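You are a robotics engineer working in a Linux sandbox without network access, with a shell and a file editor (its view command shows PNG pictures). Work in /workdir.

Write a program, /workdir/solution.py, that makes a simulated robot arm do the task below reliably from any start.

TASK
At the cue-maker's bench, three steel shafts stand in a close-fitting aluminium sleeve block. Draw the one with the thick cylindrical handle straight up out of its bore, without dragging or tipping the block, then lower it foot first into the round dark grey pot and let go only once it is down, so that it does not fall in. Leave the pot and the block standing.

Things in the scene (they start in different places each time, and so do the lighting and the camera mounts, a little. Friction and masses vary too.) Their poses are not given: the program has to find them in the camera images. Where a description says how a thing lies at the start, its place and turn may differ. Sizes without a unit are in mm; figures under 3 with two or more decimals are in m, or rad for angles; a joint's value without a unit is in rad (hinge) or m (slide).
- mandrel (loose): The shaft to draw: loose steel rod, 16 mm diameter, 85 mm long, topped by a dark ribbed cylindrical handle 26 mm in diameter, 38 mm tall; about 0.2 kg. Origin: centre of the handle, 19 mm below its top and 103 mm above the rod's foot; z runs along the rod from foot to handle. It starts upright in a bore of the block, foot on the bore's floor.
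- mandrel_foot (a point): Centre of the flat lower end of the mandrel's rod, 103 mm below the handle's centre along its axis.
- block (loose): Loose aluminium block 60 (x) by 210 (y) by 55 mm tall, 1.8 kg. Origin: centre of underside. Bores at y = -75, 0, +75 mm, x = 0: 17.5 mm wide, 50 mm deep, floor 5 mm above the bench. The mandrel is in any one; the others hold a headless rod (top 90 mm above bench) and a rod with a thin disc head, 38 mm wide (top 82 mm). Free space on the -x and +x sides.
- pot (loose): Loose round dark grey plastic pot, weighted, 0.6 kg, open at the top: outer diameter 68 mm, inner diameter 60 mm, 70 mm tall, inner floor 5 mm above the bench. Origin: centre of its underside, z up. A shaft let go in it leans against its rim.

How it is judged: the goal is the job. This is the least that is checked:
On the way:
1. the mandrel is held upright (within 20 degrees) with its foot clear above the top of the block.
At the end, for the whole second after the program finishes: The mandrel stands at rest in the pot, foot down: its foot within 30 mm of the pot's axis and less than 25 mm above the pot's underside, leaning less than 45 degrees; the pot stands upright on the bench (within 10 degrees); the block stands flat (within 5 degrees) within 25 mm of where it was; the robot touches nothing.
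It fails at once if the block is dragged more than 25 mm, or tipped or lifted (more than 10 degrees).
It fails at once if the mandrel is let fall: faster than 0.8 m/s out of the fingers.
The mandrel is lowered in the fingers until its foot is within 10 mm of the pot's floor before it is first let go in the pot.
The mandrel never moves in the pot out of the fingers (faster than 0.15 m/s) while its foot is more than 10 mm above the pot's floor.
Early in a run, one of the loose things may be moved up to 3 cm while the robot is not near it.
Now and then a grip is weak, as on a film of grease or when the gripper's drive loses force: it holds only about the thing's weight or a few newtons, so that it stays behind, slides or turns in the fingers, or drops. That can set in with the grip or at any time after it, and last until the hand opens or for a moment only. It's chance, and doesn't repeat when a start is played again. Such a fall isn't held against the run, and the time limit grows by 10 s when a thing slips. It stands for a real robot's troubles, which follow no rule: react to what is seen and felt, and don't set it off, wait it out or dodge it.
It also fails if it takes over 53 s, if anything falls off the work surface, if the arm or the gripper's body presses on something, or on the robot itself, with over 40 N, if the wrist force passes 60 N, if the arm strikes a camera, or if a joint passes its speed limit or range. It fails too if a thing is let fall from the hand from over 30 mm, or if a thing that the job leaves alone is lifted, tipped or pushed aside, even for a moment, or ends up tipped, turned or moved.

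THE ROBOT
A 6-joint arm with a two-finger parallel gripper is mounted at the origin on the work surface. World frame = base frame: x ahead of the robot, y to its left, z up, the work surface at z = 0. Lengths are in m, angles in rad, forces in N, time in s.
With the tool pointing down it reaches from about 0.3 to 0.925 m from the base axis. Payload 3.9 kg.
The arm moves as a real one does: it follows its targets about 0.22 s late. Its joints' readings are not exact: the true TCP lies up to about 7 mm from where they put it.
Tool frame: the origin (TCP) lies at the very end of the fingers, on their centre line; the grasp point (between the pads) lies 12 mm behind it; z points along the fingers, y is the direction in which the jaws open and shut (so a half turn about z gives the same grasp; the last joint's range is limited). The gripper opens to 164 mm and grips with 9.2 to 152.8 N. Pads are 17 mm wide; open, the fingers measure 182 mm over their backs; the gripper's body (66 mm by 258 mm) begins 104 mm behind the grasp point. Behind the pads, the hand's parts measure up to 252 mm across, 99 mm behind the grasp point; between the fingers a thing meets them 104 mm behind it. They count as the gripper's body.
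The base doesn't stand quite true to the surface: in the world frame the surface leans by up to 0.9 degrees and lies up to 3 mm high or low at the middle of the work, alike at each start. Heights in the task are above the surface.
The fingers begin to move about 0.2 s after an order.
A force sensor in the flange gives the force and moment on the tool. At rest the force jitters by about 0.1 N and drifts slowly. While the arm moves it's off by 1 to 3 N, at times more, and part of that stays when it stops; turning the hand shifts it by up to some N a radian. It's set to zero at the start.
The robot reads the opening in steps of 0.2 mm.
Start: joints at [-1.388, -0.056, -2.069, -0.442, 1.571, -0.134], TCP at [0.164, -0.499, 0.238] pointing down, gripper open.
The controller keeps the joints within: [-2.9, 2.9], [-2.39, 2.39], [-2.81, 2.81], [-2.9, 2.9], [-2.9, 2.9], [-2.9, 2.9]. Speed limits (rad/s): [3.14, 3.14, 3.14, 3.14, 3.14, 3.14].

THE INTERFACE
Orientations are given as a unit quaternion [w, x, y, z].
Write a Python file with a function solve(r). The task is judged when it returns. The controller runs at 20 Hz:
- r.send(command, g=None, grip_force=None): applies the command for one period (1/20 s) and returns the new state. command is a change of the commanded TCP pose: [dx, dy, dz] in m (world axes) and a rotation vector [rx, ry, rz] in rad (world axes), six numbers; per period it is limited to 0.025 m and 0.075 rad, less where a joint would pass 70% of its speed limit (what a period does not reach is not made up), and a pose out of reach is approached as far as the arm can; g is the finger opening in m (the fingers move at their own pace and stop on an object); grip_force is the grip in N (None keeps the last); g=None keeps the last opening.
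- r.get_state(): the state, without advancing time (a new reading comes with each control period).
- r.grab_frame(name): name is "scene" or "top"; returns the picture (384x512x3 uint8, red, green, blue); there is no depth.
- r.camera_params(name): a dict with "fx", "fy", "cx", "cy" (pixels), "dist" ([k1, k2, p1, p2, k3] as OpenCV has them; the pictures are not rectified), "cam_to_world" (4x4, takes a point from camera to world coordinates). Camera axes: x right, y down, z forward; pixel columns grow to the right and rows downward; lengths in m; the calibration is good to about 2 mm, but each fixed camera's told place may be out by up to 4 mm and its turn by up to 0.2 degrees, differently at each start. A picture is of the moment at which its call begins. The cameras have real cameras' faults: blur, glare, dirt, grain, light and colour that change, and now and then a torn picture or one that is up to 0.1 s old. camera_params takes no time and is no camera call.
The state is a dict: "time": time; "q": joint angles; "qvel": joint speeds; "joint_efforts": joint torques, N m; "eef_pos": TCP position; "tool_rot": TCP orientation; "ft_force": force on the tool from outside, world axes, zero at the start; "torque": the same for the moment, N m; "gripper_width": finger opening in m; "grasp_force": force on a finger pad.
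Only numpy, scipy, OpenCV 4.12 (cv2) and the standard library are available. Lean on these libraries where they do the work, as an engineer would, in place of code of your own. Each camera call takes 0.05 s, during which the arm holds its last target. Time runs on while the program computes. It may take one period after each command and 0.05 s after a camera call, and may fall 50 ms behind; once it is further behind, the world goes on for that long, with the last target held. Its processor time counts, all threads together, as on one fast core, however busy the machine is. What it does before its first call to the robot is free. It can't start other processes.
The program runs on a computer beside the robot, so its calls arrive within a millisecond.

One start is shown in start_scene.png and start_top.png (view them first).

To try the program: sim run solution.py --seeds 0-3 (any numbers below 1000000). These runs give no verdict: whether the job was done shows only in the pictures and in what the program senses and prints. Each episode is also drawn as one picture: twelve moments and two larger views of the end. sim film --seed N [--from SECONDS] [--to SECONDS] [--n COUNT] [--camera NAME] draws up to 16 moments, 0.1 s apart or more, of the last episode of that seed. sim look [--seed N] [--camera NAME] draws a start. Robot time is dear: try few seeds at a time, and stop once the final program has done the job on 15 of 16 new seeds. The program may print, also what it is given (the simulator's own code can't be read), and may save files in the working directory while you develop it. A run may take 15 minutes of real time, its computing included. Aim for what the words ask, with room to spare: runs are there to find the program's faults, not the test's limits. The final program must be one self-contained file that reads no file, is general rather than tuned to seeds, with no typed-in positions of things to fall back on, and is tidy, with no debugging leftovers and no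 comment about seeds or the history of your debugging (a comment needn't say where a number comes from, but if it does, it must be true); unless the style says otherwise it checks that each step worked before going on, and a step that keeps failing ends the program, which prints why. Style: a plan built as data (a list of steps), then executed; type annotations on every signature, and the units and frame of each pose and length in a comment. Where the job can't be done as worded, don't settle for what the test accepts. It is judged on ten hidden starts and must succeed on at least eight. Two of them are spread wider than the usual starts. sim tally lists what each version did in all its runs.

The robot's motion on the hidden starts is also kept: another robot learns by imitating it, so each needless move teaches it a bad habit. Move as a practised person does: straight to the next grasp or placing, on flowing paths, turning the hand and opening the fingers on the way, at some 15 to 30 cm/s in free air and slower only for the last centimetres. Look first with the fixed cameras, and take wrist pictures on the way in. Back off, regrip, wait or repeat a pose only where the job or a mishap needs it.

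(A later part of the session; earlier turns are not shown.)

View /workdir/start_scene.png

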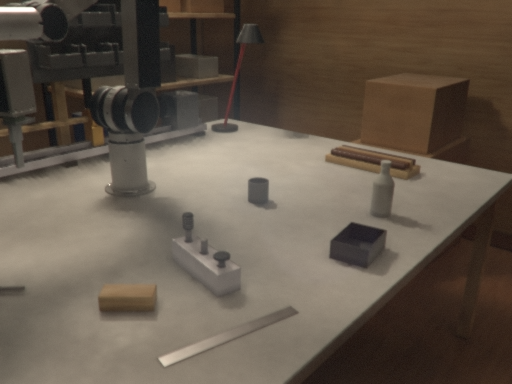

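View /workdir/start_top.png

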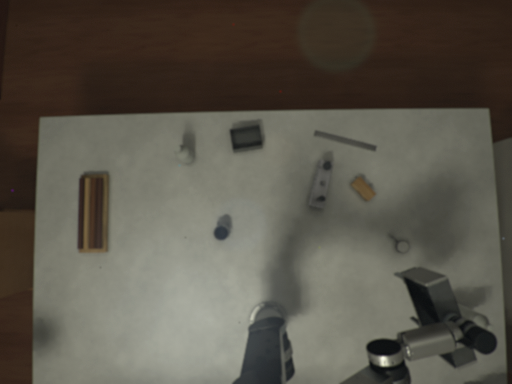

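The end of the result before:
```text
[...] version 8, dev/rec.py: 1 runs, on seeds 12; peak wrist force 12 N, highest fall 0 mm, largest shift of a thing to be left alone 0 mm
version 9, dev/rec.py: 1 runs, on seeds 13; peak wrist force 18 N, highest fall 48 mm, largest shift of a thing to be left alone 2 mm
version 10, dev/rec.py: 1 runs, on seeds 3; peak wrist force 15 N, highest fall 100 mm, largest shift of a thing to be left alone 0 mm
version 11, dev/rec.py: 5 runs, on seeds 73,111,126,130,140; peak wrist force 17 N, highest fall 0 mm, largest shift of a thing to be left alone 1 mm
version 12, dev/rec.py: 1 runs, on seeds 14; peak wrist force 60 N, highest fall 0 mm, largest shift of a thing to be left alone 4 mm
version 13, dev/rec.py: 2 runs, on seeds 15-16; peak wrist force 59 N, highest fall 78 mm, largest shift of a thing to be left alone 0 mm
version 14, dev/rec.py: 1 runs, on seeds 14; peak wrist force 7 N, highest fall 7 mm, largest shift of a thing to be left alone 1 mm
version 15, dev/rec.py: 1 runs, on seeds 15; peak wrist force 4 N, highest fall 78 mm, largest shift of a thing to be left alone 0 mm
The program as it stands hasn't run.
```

```bash
cd /workdir && sim run solution.py --seeds 1000-1003
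```

```text
seed 1000: ran (11.3 s, 0.35 s of it while the program computed)
  peaks (forces smoothed over 0.04 s; joint_speed as a share of its limit): {'wrist_N': 13.2, 'joint_speed': 0.22}
  printed:
    Done: the mandrel is in the pot.
seed 1001: ran (11.85 s, 0.25 s of it while the program computed)
  peaks (forces smoothed over 0.04 s; joint_speed as a share of its limit): {'wrist_N': 12.06, 'joint_speed': 0.18}
  printed:
    Done: the mandrel is in the pot.
seed 1002: ran (11.03 s, 0.33 s of it while the program computed)
  peaks (forces smoothed over 0.04 s; joint_speed as a share of its limit): {'wrist_N': 9.44, 'joint_speed': 0.23}
  printed:
    Done: the mandrel is in the pot.
seed 1003: ran (11.12 s, 0.28 s of it while the program computed)
  peaks (forces smoothed over 0.04 s; joint_speed as a share of its limit): {'wrist_N': 9.61, 'joint_speed': 0.22}
  printed:
    Done: the mandrel is in the pot.
seed 1000 drawn, picture: /workdir/pics/film_38_1000.png
seed 1001 drawn, picture: /workdir/pics/film_38_1001.png
seed 1002 drawn, picture: /workdir/pics/film_38_1002.png
seed 1003 drawn, picture: /workdir/pics/film_38_1003.png
4 run
```

View /workdir/pics/film_38_1000.png

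View /workdir/pics/film_38_1001.png

View /workdir/pics/film_38_1002.png

View /workdir/pics/film_38_1003.png

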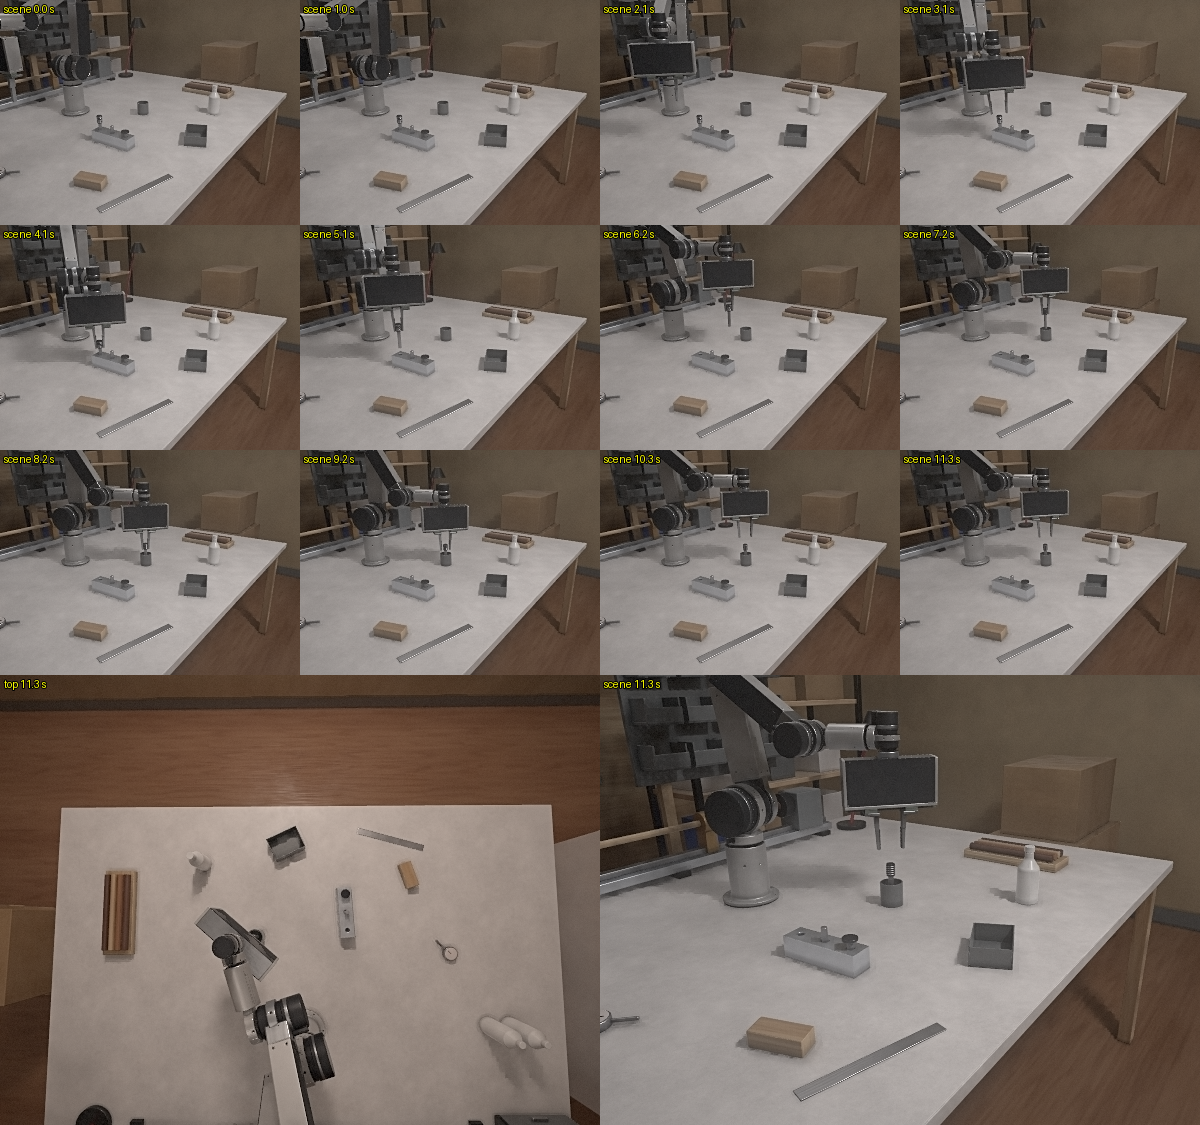

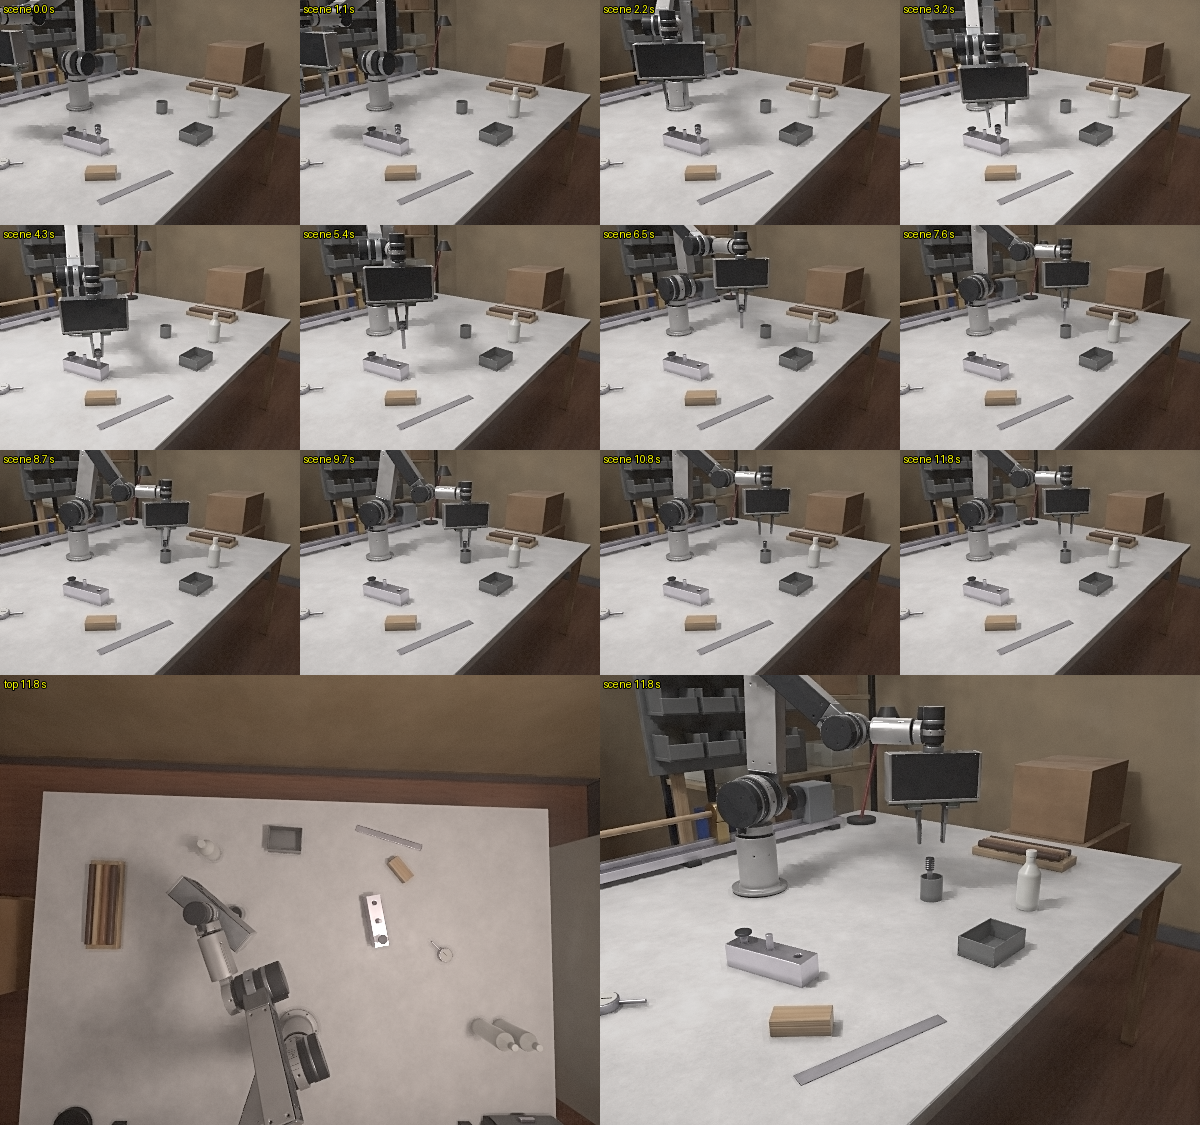

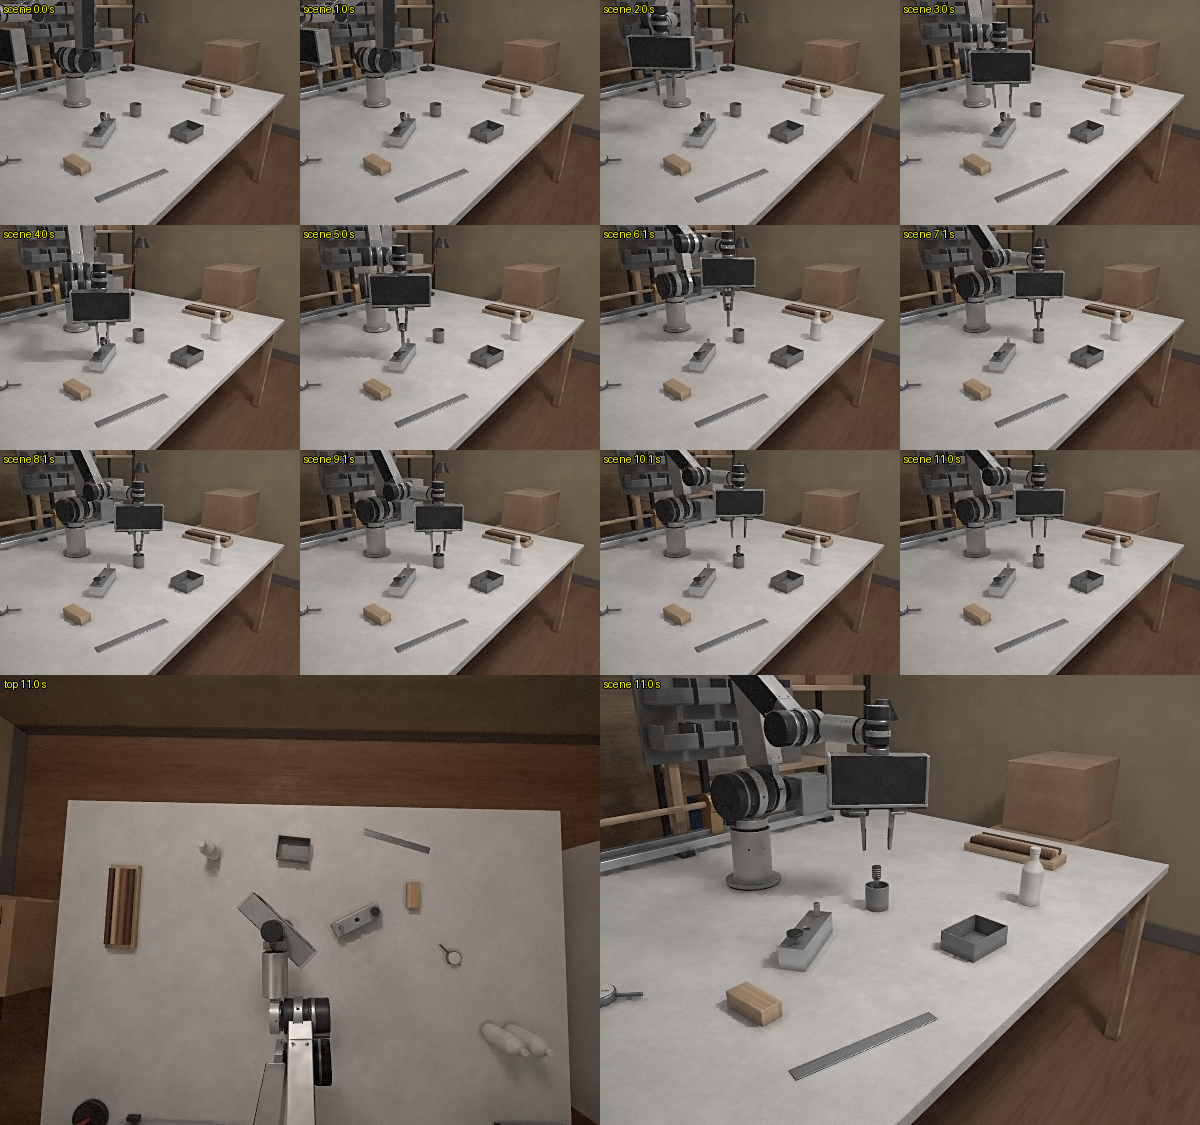

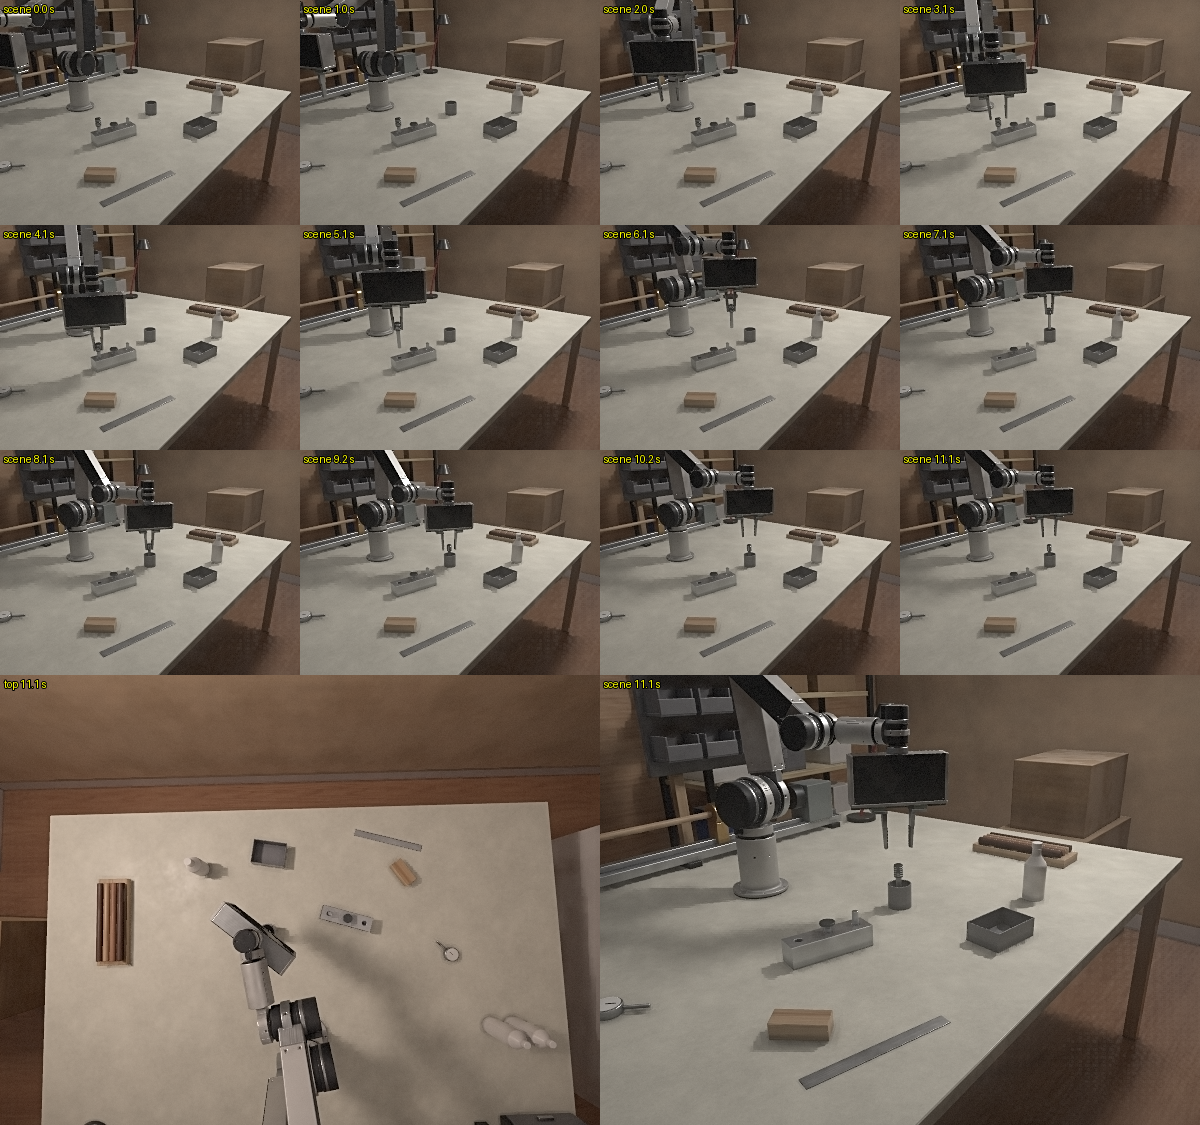

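```bash
cd /workdir && sim run solution.py --seeds 1004-1009
```

```text
seed 1004: ran (12.23 s, 0.23 s of it while the program computed)
  peaks (forces smoothed over 0.04 s; joint_speed as a share of its limit): {'wrist_N': 11.29, 'joint_speed': 0.19}
  printed:
    Done: the mandrel is in the pot.
seed 1005: ran (11.36 s, 0.26 s of it while the program computed)
  peaks (forces smoothed over 0.04 s; joint_speed as a share of its limit): {'wrist_N': 8.5, 'joint_speed': 0.19}
  printed:
    Done: the mandrel is in the pot.
seed 1006: ran (11.39 s, 0.29 s of it while the program computed)
  peaks (forces smoothed over 0.04 s; joint_speed as a share of its limit): {'wrist_N': 13.97, 'joint_speed': 0.19}
  printed:
    Done: the mandrel is in the pot.
seed 1007: ran (13.27 s, 0.23 s of it while the program computed)
  peaks (forces smoothed over 0.04 s; joint_speed as a share of its limit): {'wrist_N': 10.15, 'joint_speed': 0.19}
  printed:
    5.5 s: 'draw' failed: the grip is too weak.
    Done: the mandrel is in the pot.
seed 1008: ran (11.87 s, 0.23 s of it while the program computed)
  peaks (forces smoothed over 0.04 s; joint_speed as a share of its limit): {'wrist_N': 9.81, 'joint_speed': 0.16}
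  printed:
    Done: the mandrel is in the pot.
seed 1009: ran (11.51 s, 0.26 s of it while the program computed)
  peaks (forces smoothed over 0.04 s; joint_speed as a share of its limit): {'wrist_N': 8.78, 'joint_speed': 0.2}
  printed:
    Done: the mandrel is in the pot.
seed 1004 drawn, picture: /workdir/pics/film_44_1004.png
seed 1005 drawn, picture: /workdir/pics/film_44_1005.png
seed 1006 drawn, picture: /workdir/pics/film_44_1006.png
seed 1007 drawn, picture: /workdir/pics/film_44_1007.png
seed 1008 drawn, picture: /workdir/pics/film_44_1008.png
seed 1009 drawn, picture: /workdir/pics/film_44_1009.png
6 run
```

View /workdir/pics/film_44_1007.png

```bash
cd /workdir && sim film --seed 1007 --from 4.0 --to 7.6 --n 16 --camera scene; python3 - <<'EOF'
import cv2, numpy as np
ims=[cv2.imread(f'pics/film_44_{s}.png')[675:] for s in (1004,1005,1006,1008,1009)]
cv2.imwrite('/tmp/ends.png', np.vstack(ims))
EOF
```

View /tmp/ends.png

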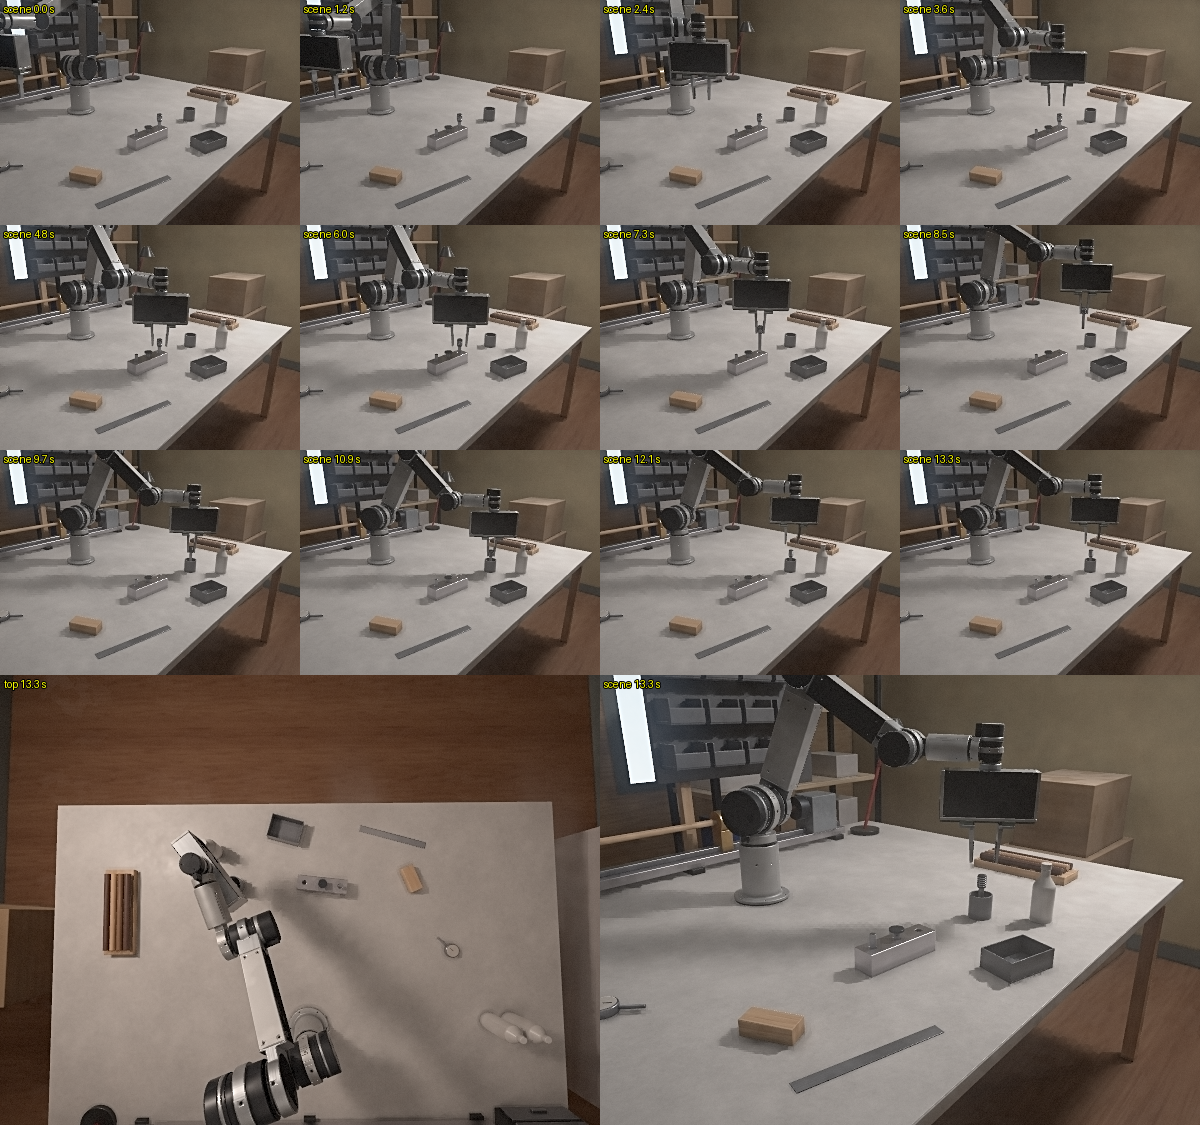

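```text
picture: /workdir/pics/part_3_1007.png
```

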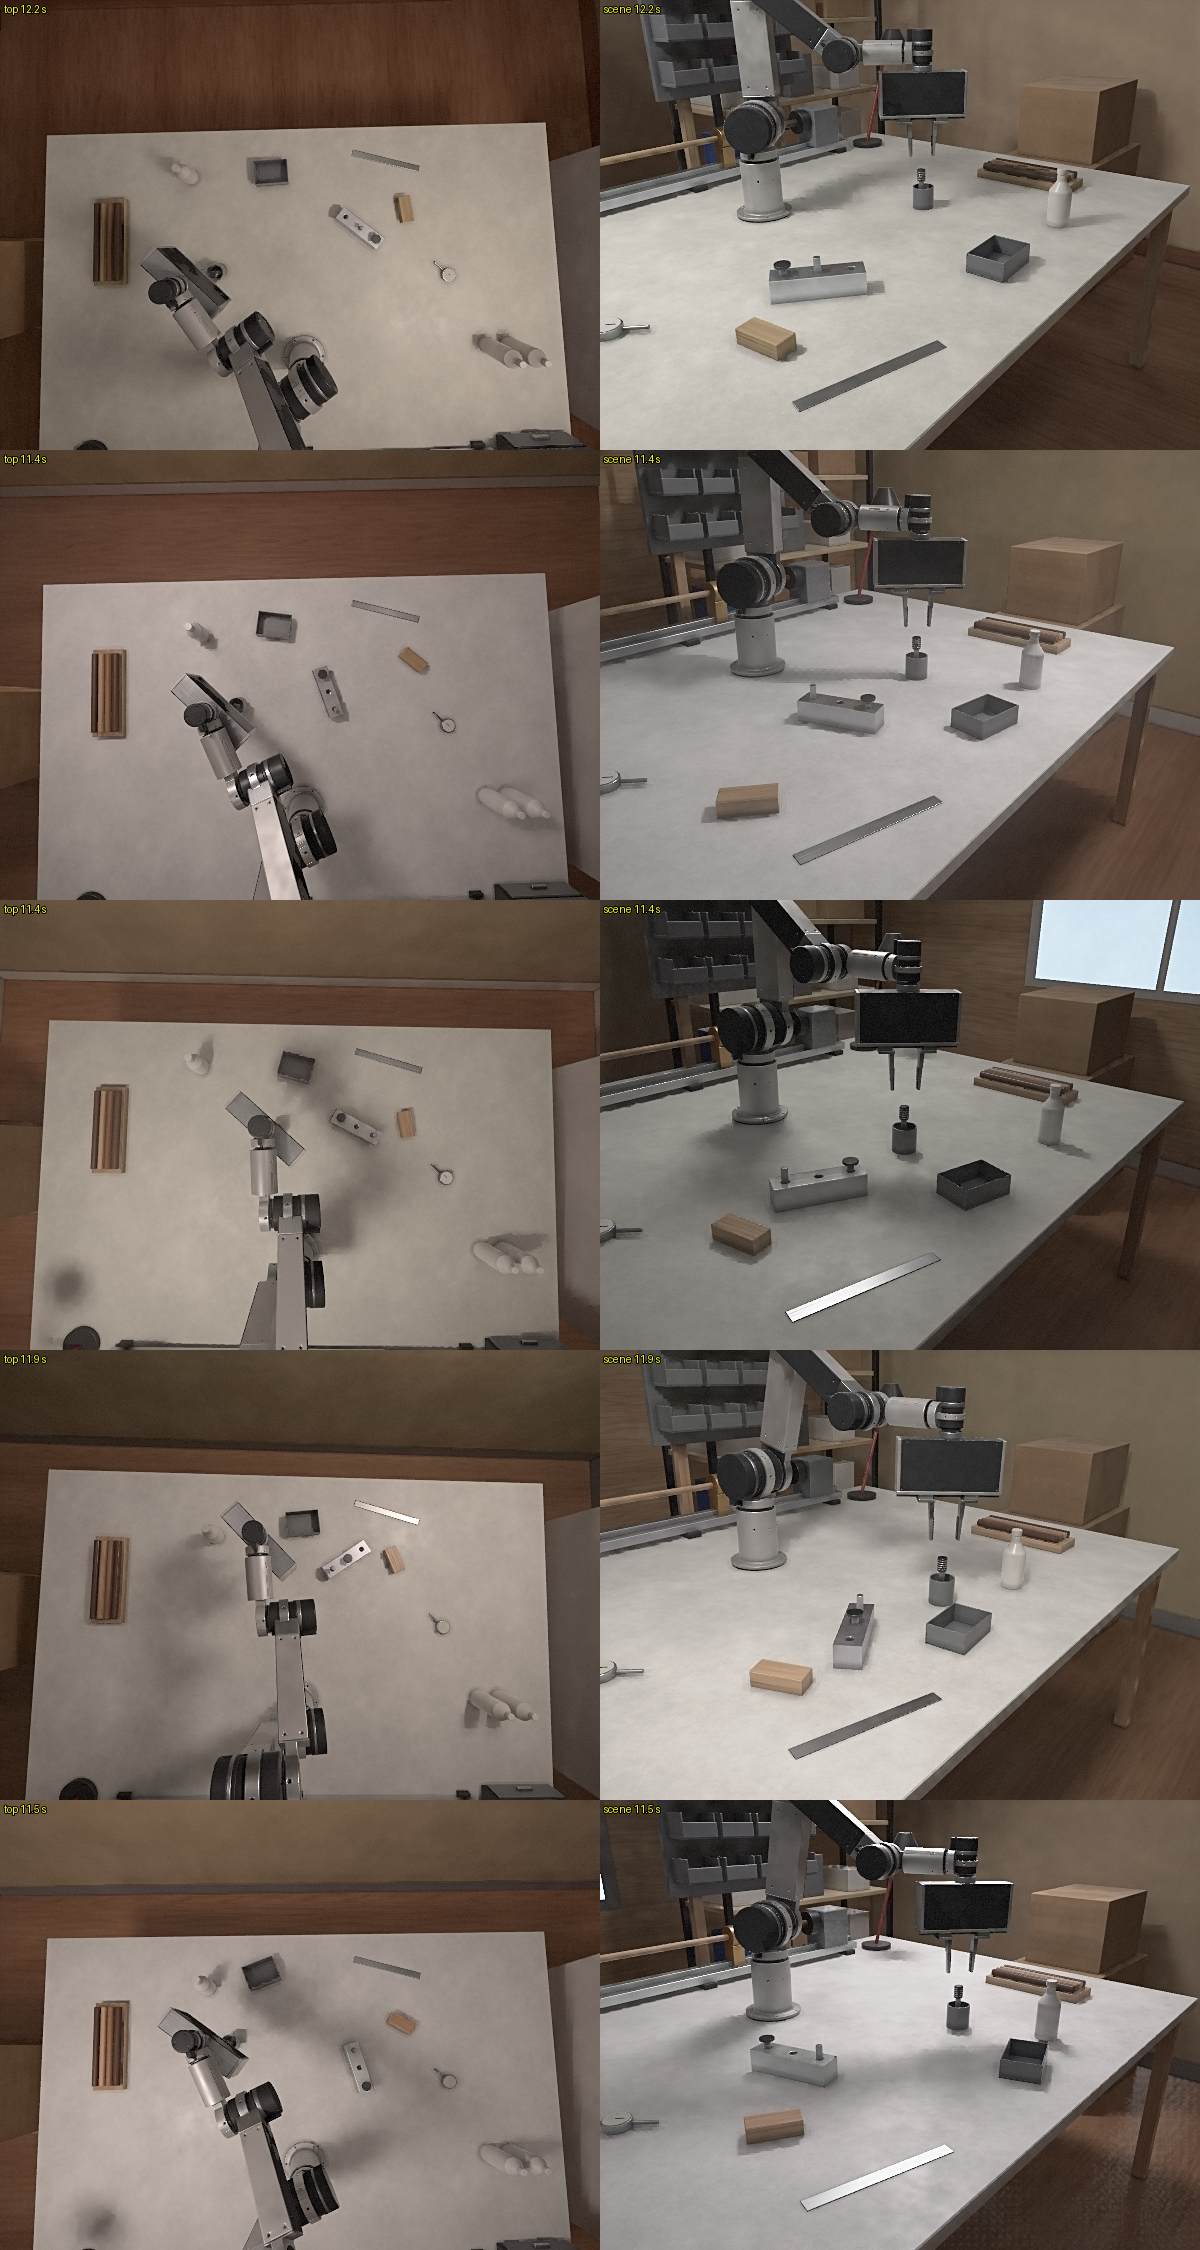

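View /workdir/pics/part_3_1007.png

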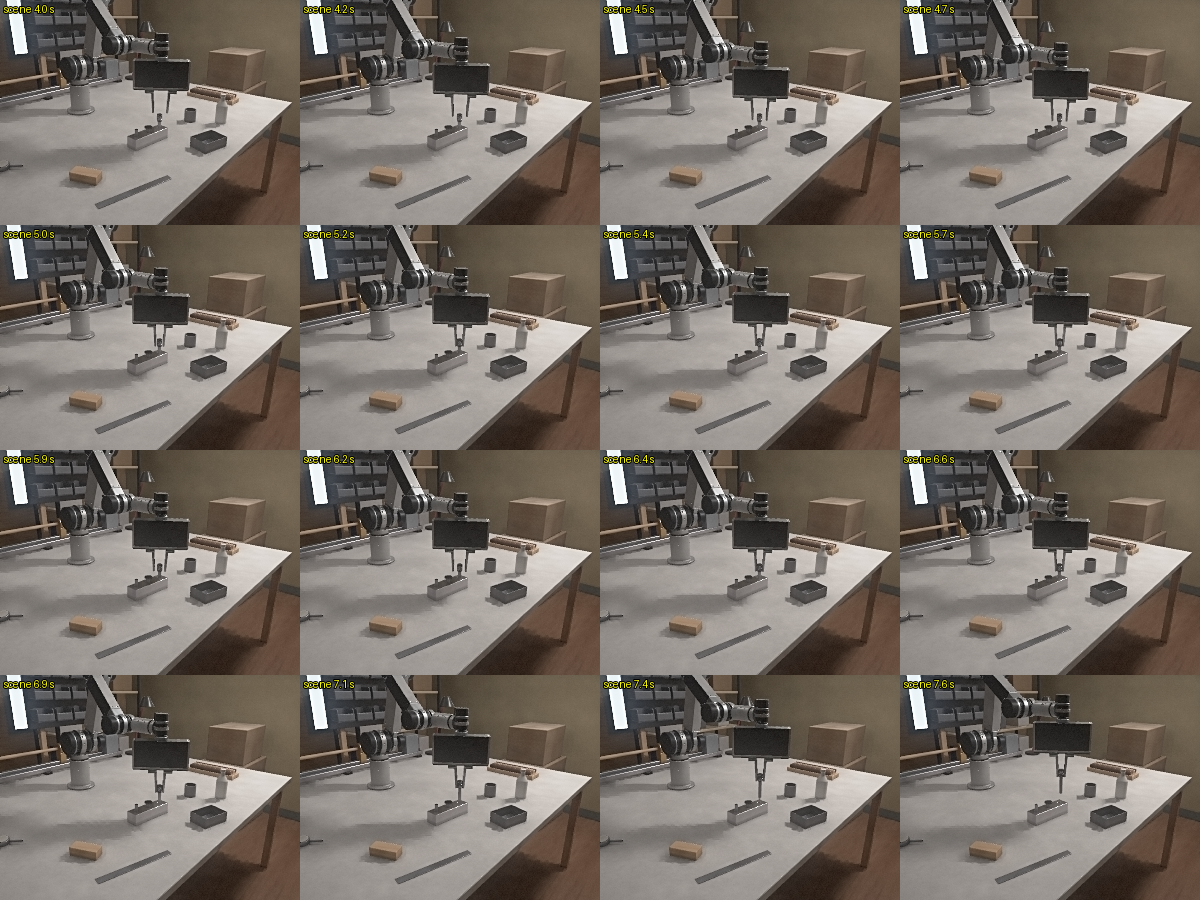

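```bash
cd /workdir && sim run solution.py --seeds 1010-1015 && python3 - <<'EOF'
import cv2, numpy as np, glob
ims=[cv2.imread(sorted(glob.glob(f'pics/film_*_{s}.png'))[-1])[675:] for s in range(1010,1016)]
cv2.imwrite('/tmp/ends_a.png', np.vstack(ims[:3])); cv2.imwrite('/tmp/ends_b.png', np.vstack(ims[3:]))
EOF
sim tally | tail -4
```

```text
seed 1010: ran (11.3 s, 0.15 s of it while the program computed)
  peaks (forces smoothed over 0.04 s; joint_speed as a share of its limit): {'wrist_N': 12.87, 'joint_speed': 0.19}
  printed:
    Done: the mandrel is in the pot.
seed 1011: ran (11.99 s, 0.24 s of it while the program computed)
  peaks (forces smoothed over 0.04 s; joint_speed as a share of its limit): {'wrist_N': 10.02, 'joint_speed': 0.18}
  printed:
    Done: the mandrel is in the pot.
seed 1012: ran (11.13 s, 0.28 s of it while the program computed)
  peaks (forces smoothed over 0.04 s; joint_speed as a share of its limit): {'wrist_N': 9.5, 'joint_speed': 0.19}
  printed:
    Done: the mandrel is in the pot.
seed 1013: ran (12.17 s, 0.23 s of it while the program computed)
  peaks (forces smoothed over 0.04 s; joint_speed as a share of its limit): {'wrist_N': 7.53, 'joint_speed': 0.16}
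  printed:
    Done: the mandrel is in the pot.
seed 1014: ran (11.4 s, 0.1 s of it while the program computed)
  peaks (forces smoothed over 0.04 s; joint_speed as a share of its limit): {'wrist_N': 8.09, 'joint_speed': 0.17}
  printed:
    Done: the mandrel is in the pot.
seed 1015: ran (10.62 s, 0.12 s of it while the program computed)
  peaks (forces smoothed over 0.04 s; joint_speed as a share of its limit): {'wrist_N': 8.62, 'joint_speed': 0.19}
  printed:
    Done: the mandrel is in the pot.
seed 1010 drawn, picture: /workdir/pics/film_50_1010.png
seed 1011 drawn, picture: /workdir/pics/film_50_1011.png
seed 1012 drawn, picture: /workdir/pics/film_50_1012.png
seed 1013 drawn, picture: /workdir/pics/film_50_1013.png
seed 1014 drawn, picture: /workdir/pics/film_50_1014.png
seed 1015 drawn, picture: /workdir/pics/film_50_1015.png
6 run
version 13, dev/rec.py: 2 runs, on seeds 15-16; peak wrist force 59 N, highest fall 78 mm, largest shift of a thing to be left alone 0 mm
version 14, dev/rec.py: 1 runs, on seeds 14; peak wrist force 7 N, highest fall 7 mm, largest shift of a thing to be left alone 1 mm
version 15, dev/rec.py: 1 runs, on seeds 15; peak wrist force 4 N, highest fall 78 mm, largest shift of a thing to be left alone 0 mm
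version 16, solution.py as it stands: 16 runs, on seeds 1000-1015; peak wrist force 14 N, highest fall 0 mm, largest shift of a thing to be left alone 1 mm
```

View /tmp/ends_a.png

View /tmp/ends_b.png

```bash
cd /workdir && sim tally; grep -n -i -E "seed|debug|todo|open\(|pickle" solution.py
```

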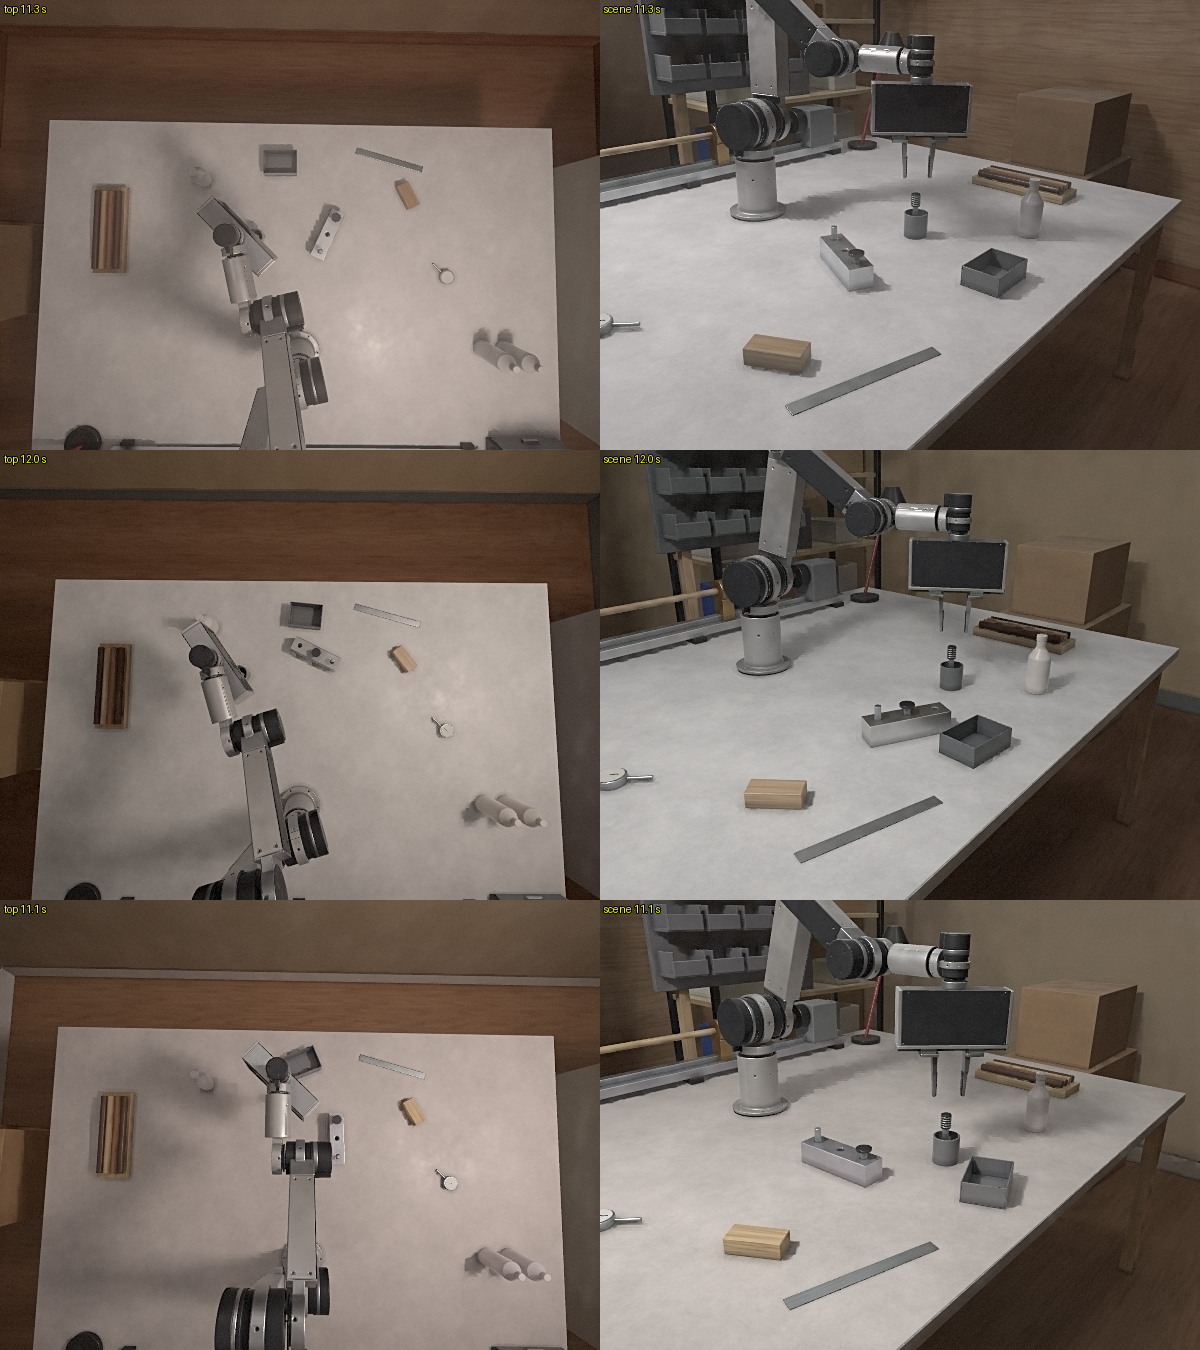

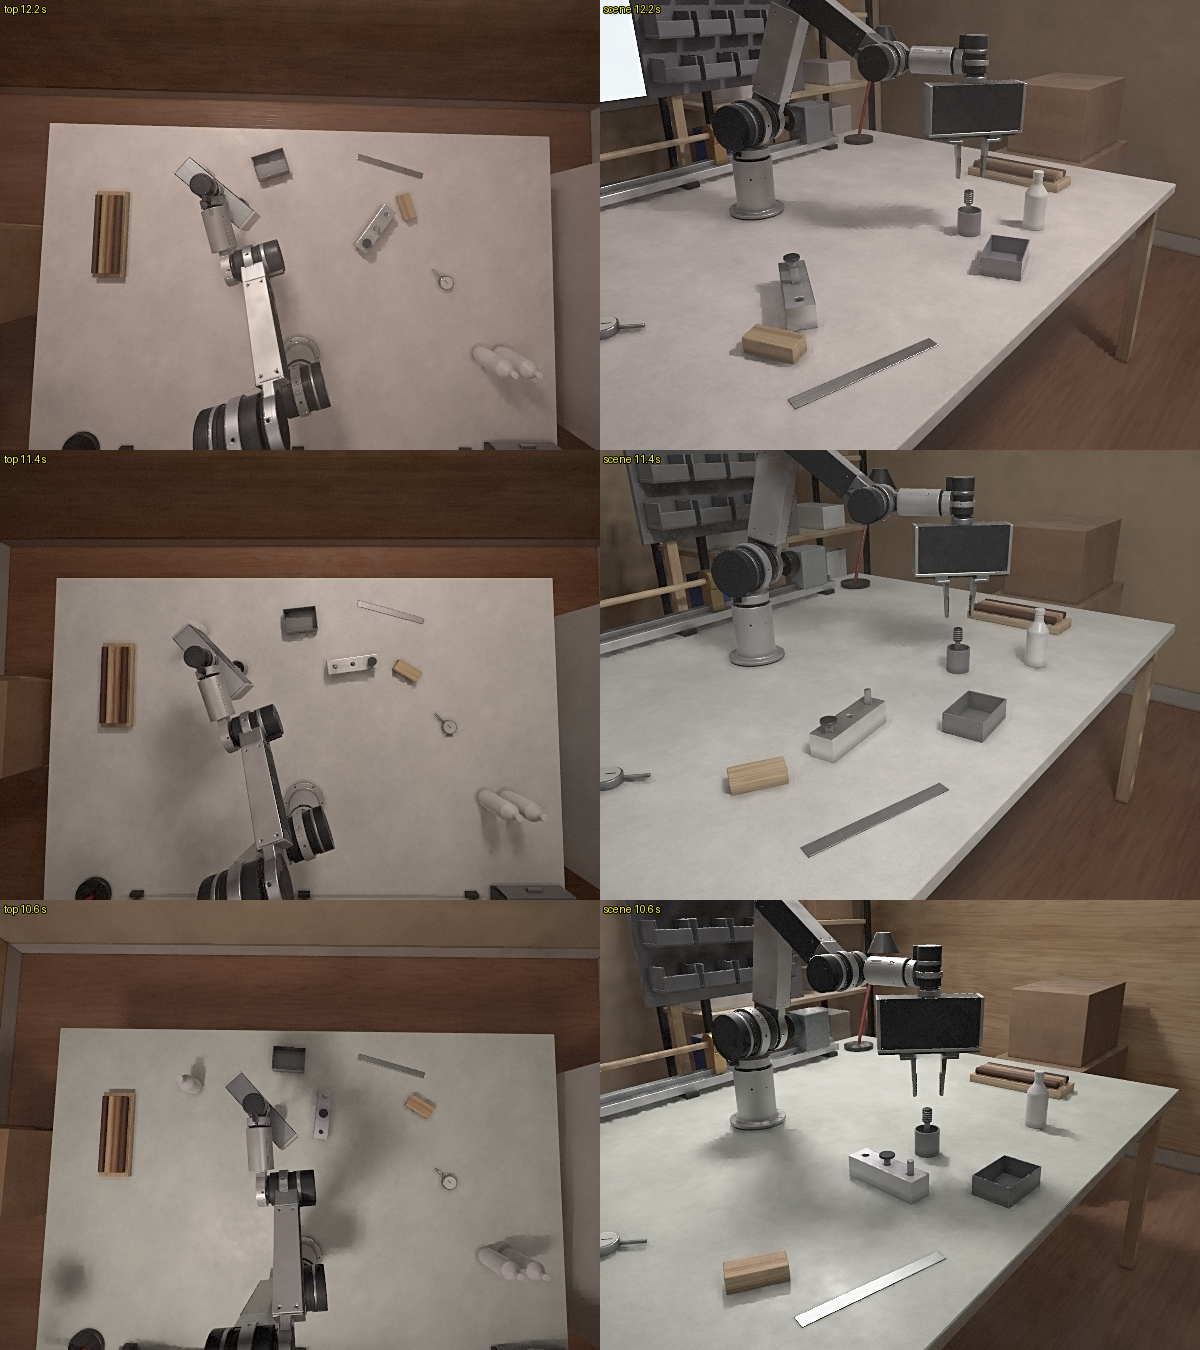

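```text
versions 1-4: 11 runs
version 5, dev/rec.py: 3 runs, on seeds 3-5; peak wrist force 36 N, highest fall 97 mm, largest shift of a thing to be left alone 0 mm
version 6, dev/rec.py: 1 runs, on seeds 3; peak wrist force 15 N, highest fall 100 mm, largest shift of a thing to be left alone 0 mm
version 7, dev/rec.py: 6 runs, on seeds 6-11; peak wrist force 17 N, highest fall 0 mm, largest shift of a thing to be left alone 0 mm
version 8, dev/rec.py: 1 runs, on seeds 12; peak wrist force 12 N, highest fall 0 mm, largest shift of a thing to be left alone 0 mm
version 9, dev/rec.py: 1 runs, on seeds 13; peak wrist force 18 N, highest fall 48 mm, largest shift of a thing to be left alone 2 mm
version 10, dev/rec.py: 1 runs, on seeds 3; peak wrist force 15 N, highest fall 100 mm, largest shift of a thing to be left alone 0 mm
version 11, dev/rec.py: 5 runs, on seeds 73,111,126,130,140; peak wrist force 17 N, highest fall 0 mm, largest shift of a thing to be left alone 1 mm
version 12, dev/rec.py: 1 runs, on seeds 14; peak wrist force 60 N, highest fall 0 mm, largest shift of a thing to be left alone 4 mm
version 13, dev/rec.py: 2 runs, on seeds 15-16; peak wrist force 59 N, highest fall 78 mm, largest shift of a thing to be left alone 0 mm
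version 14, dev/rec.py: 1 runs, on seeds 14; peak wrist force 7 N, highest fall 7 mm, largest shift of a thing to be left alone 1 mm
version 15, dev/rec.py: 1 runs, on seeds 15; peak wrist force 4 N, highest fall 78 mm, largest shift of a thing to be left alone 0 mm
version 16, solution.py as it stands: 16 runs, on seeds 1000-1015; peak wrist force 14 N, highest fall 0 mm, largest shift of a thing to be left alone 1 mm
```

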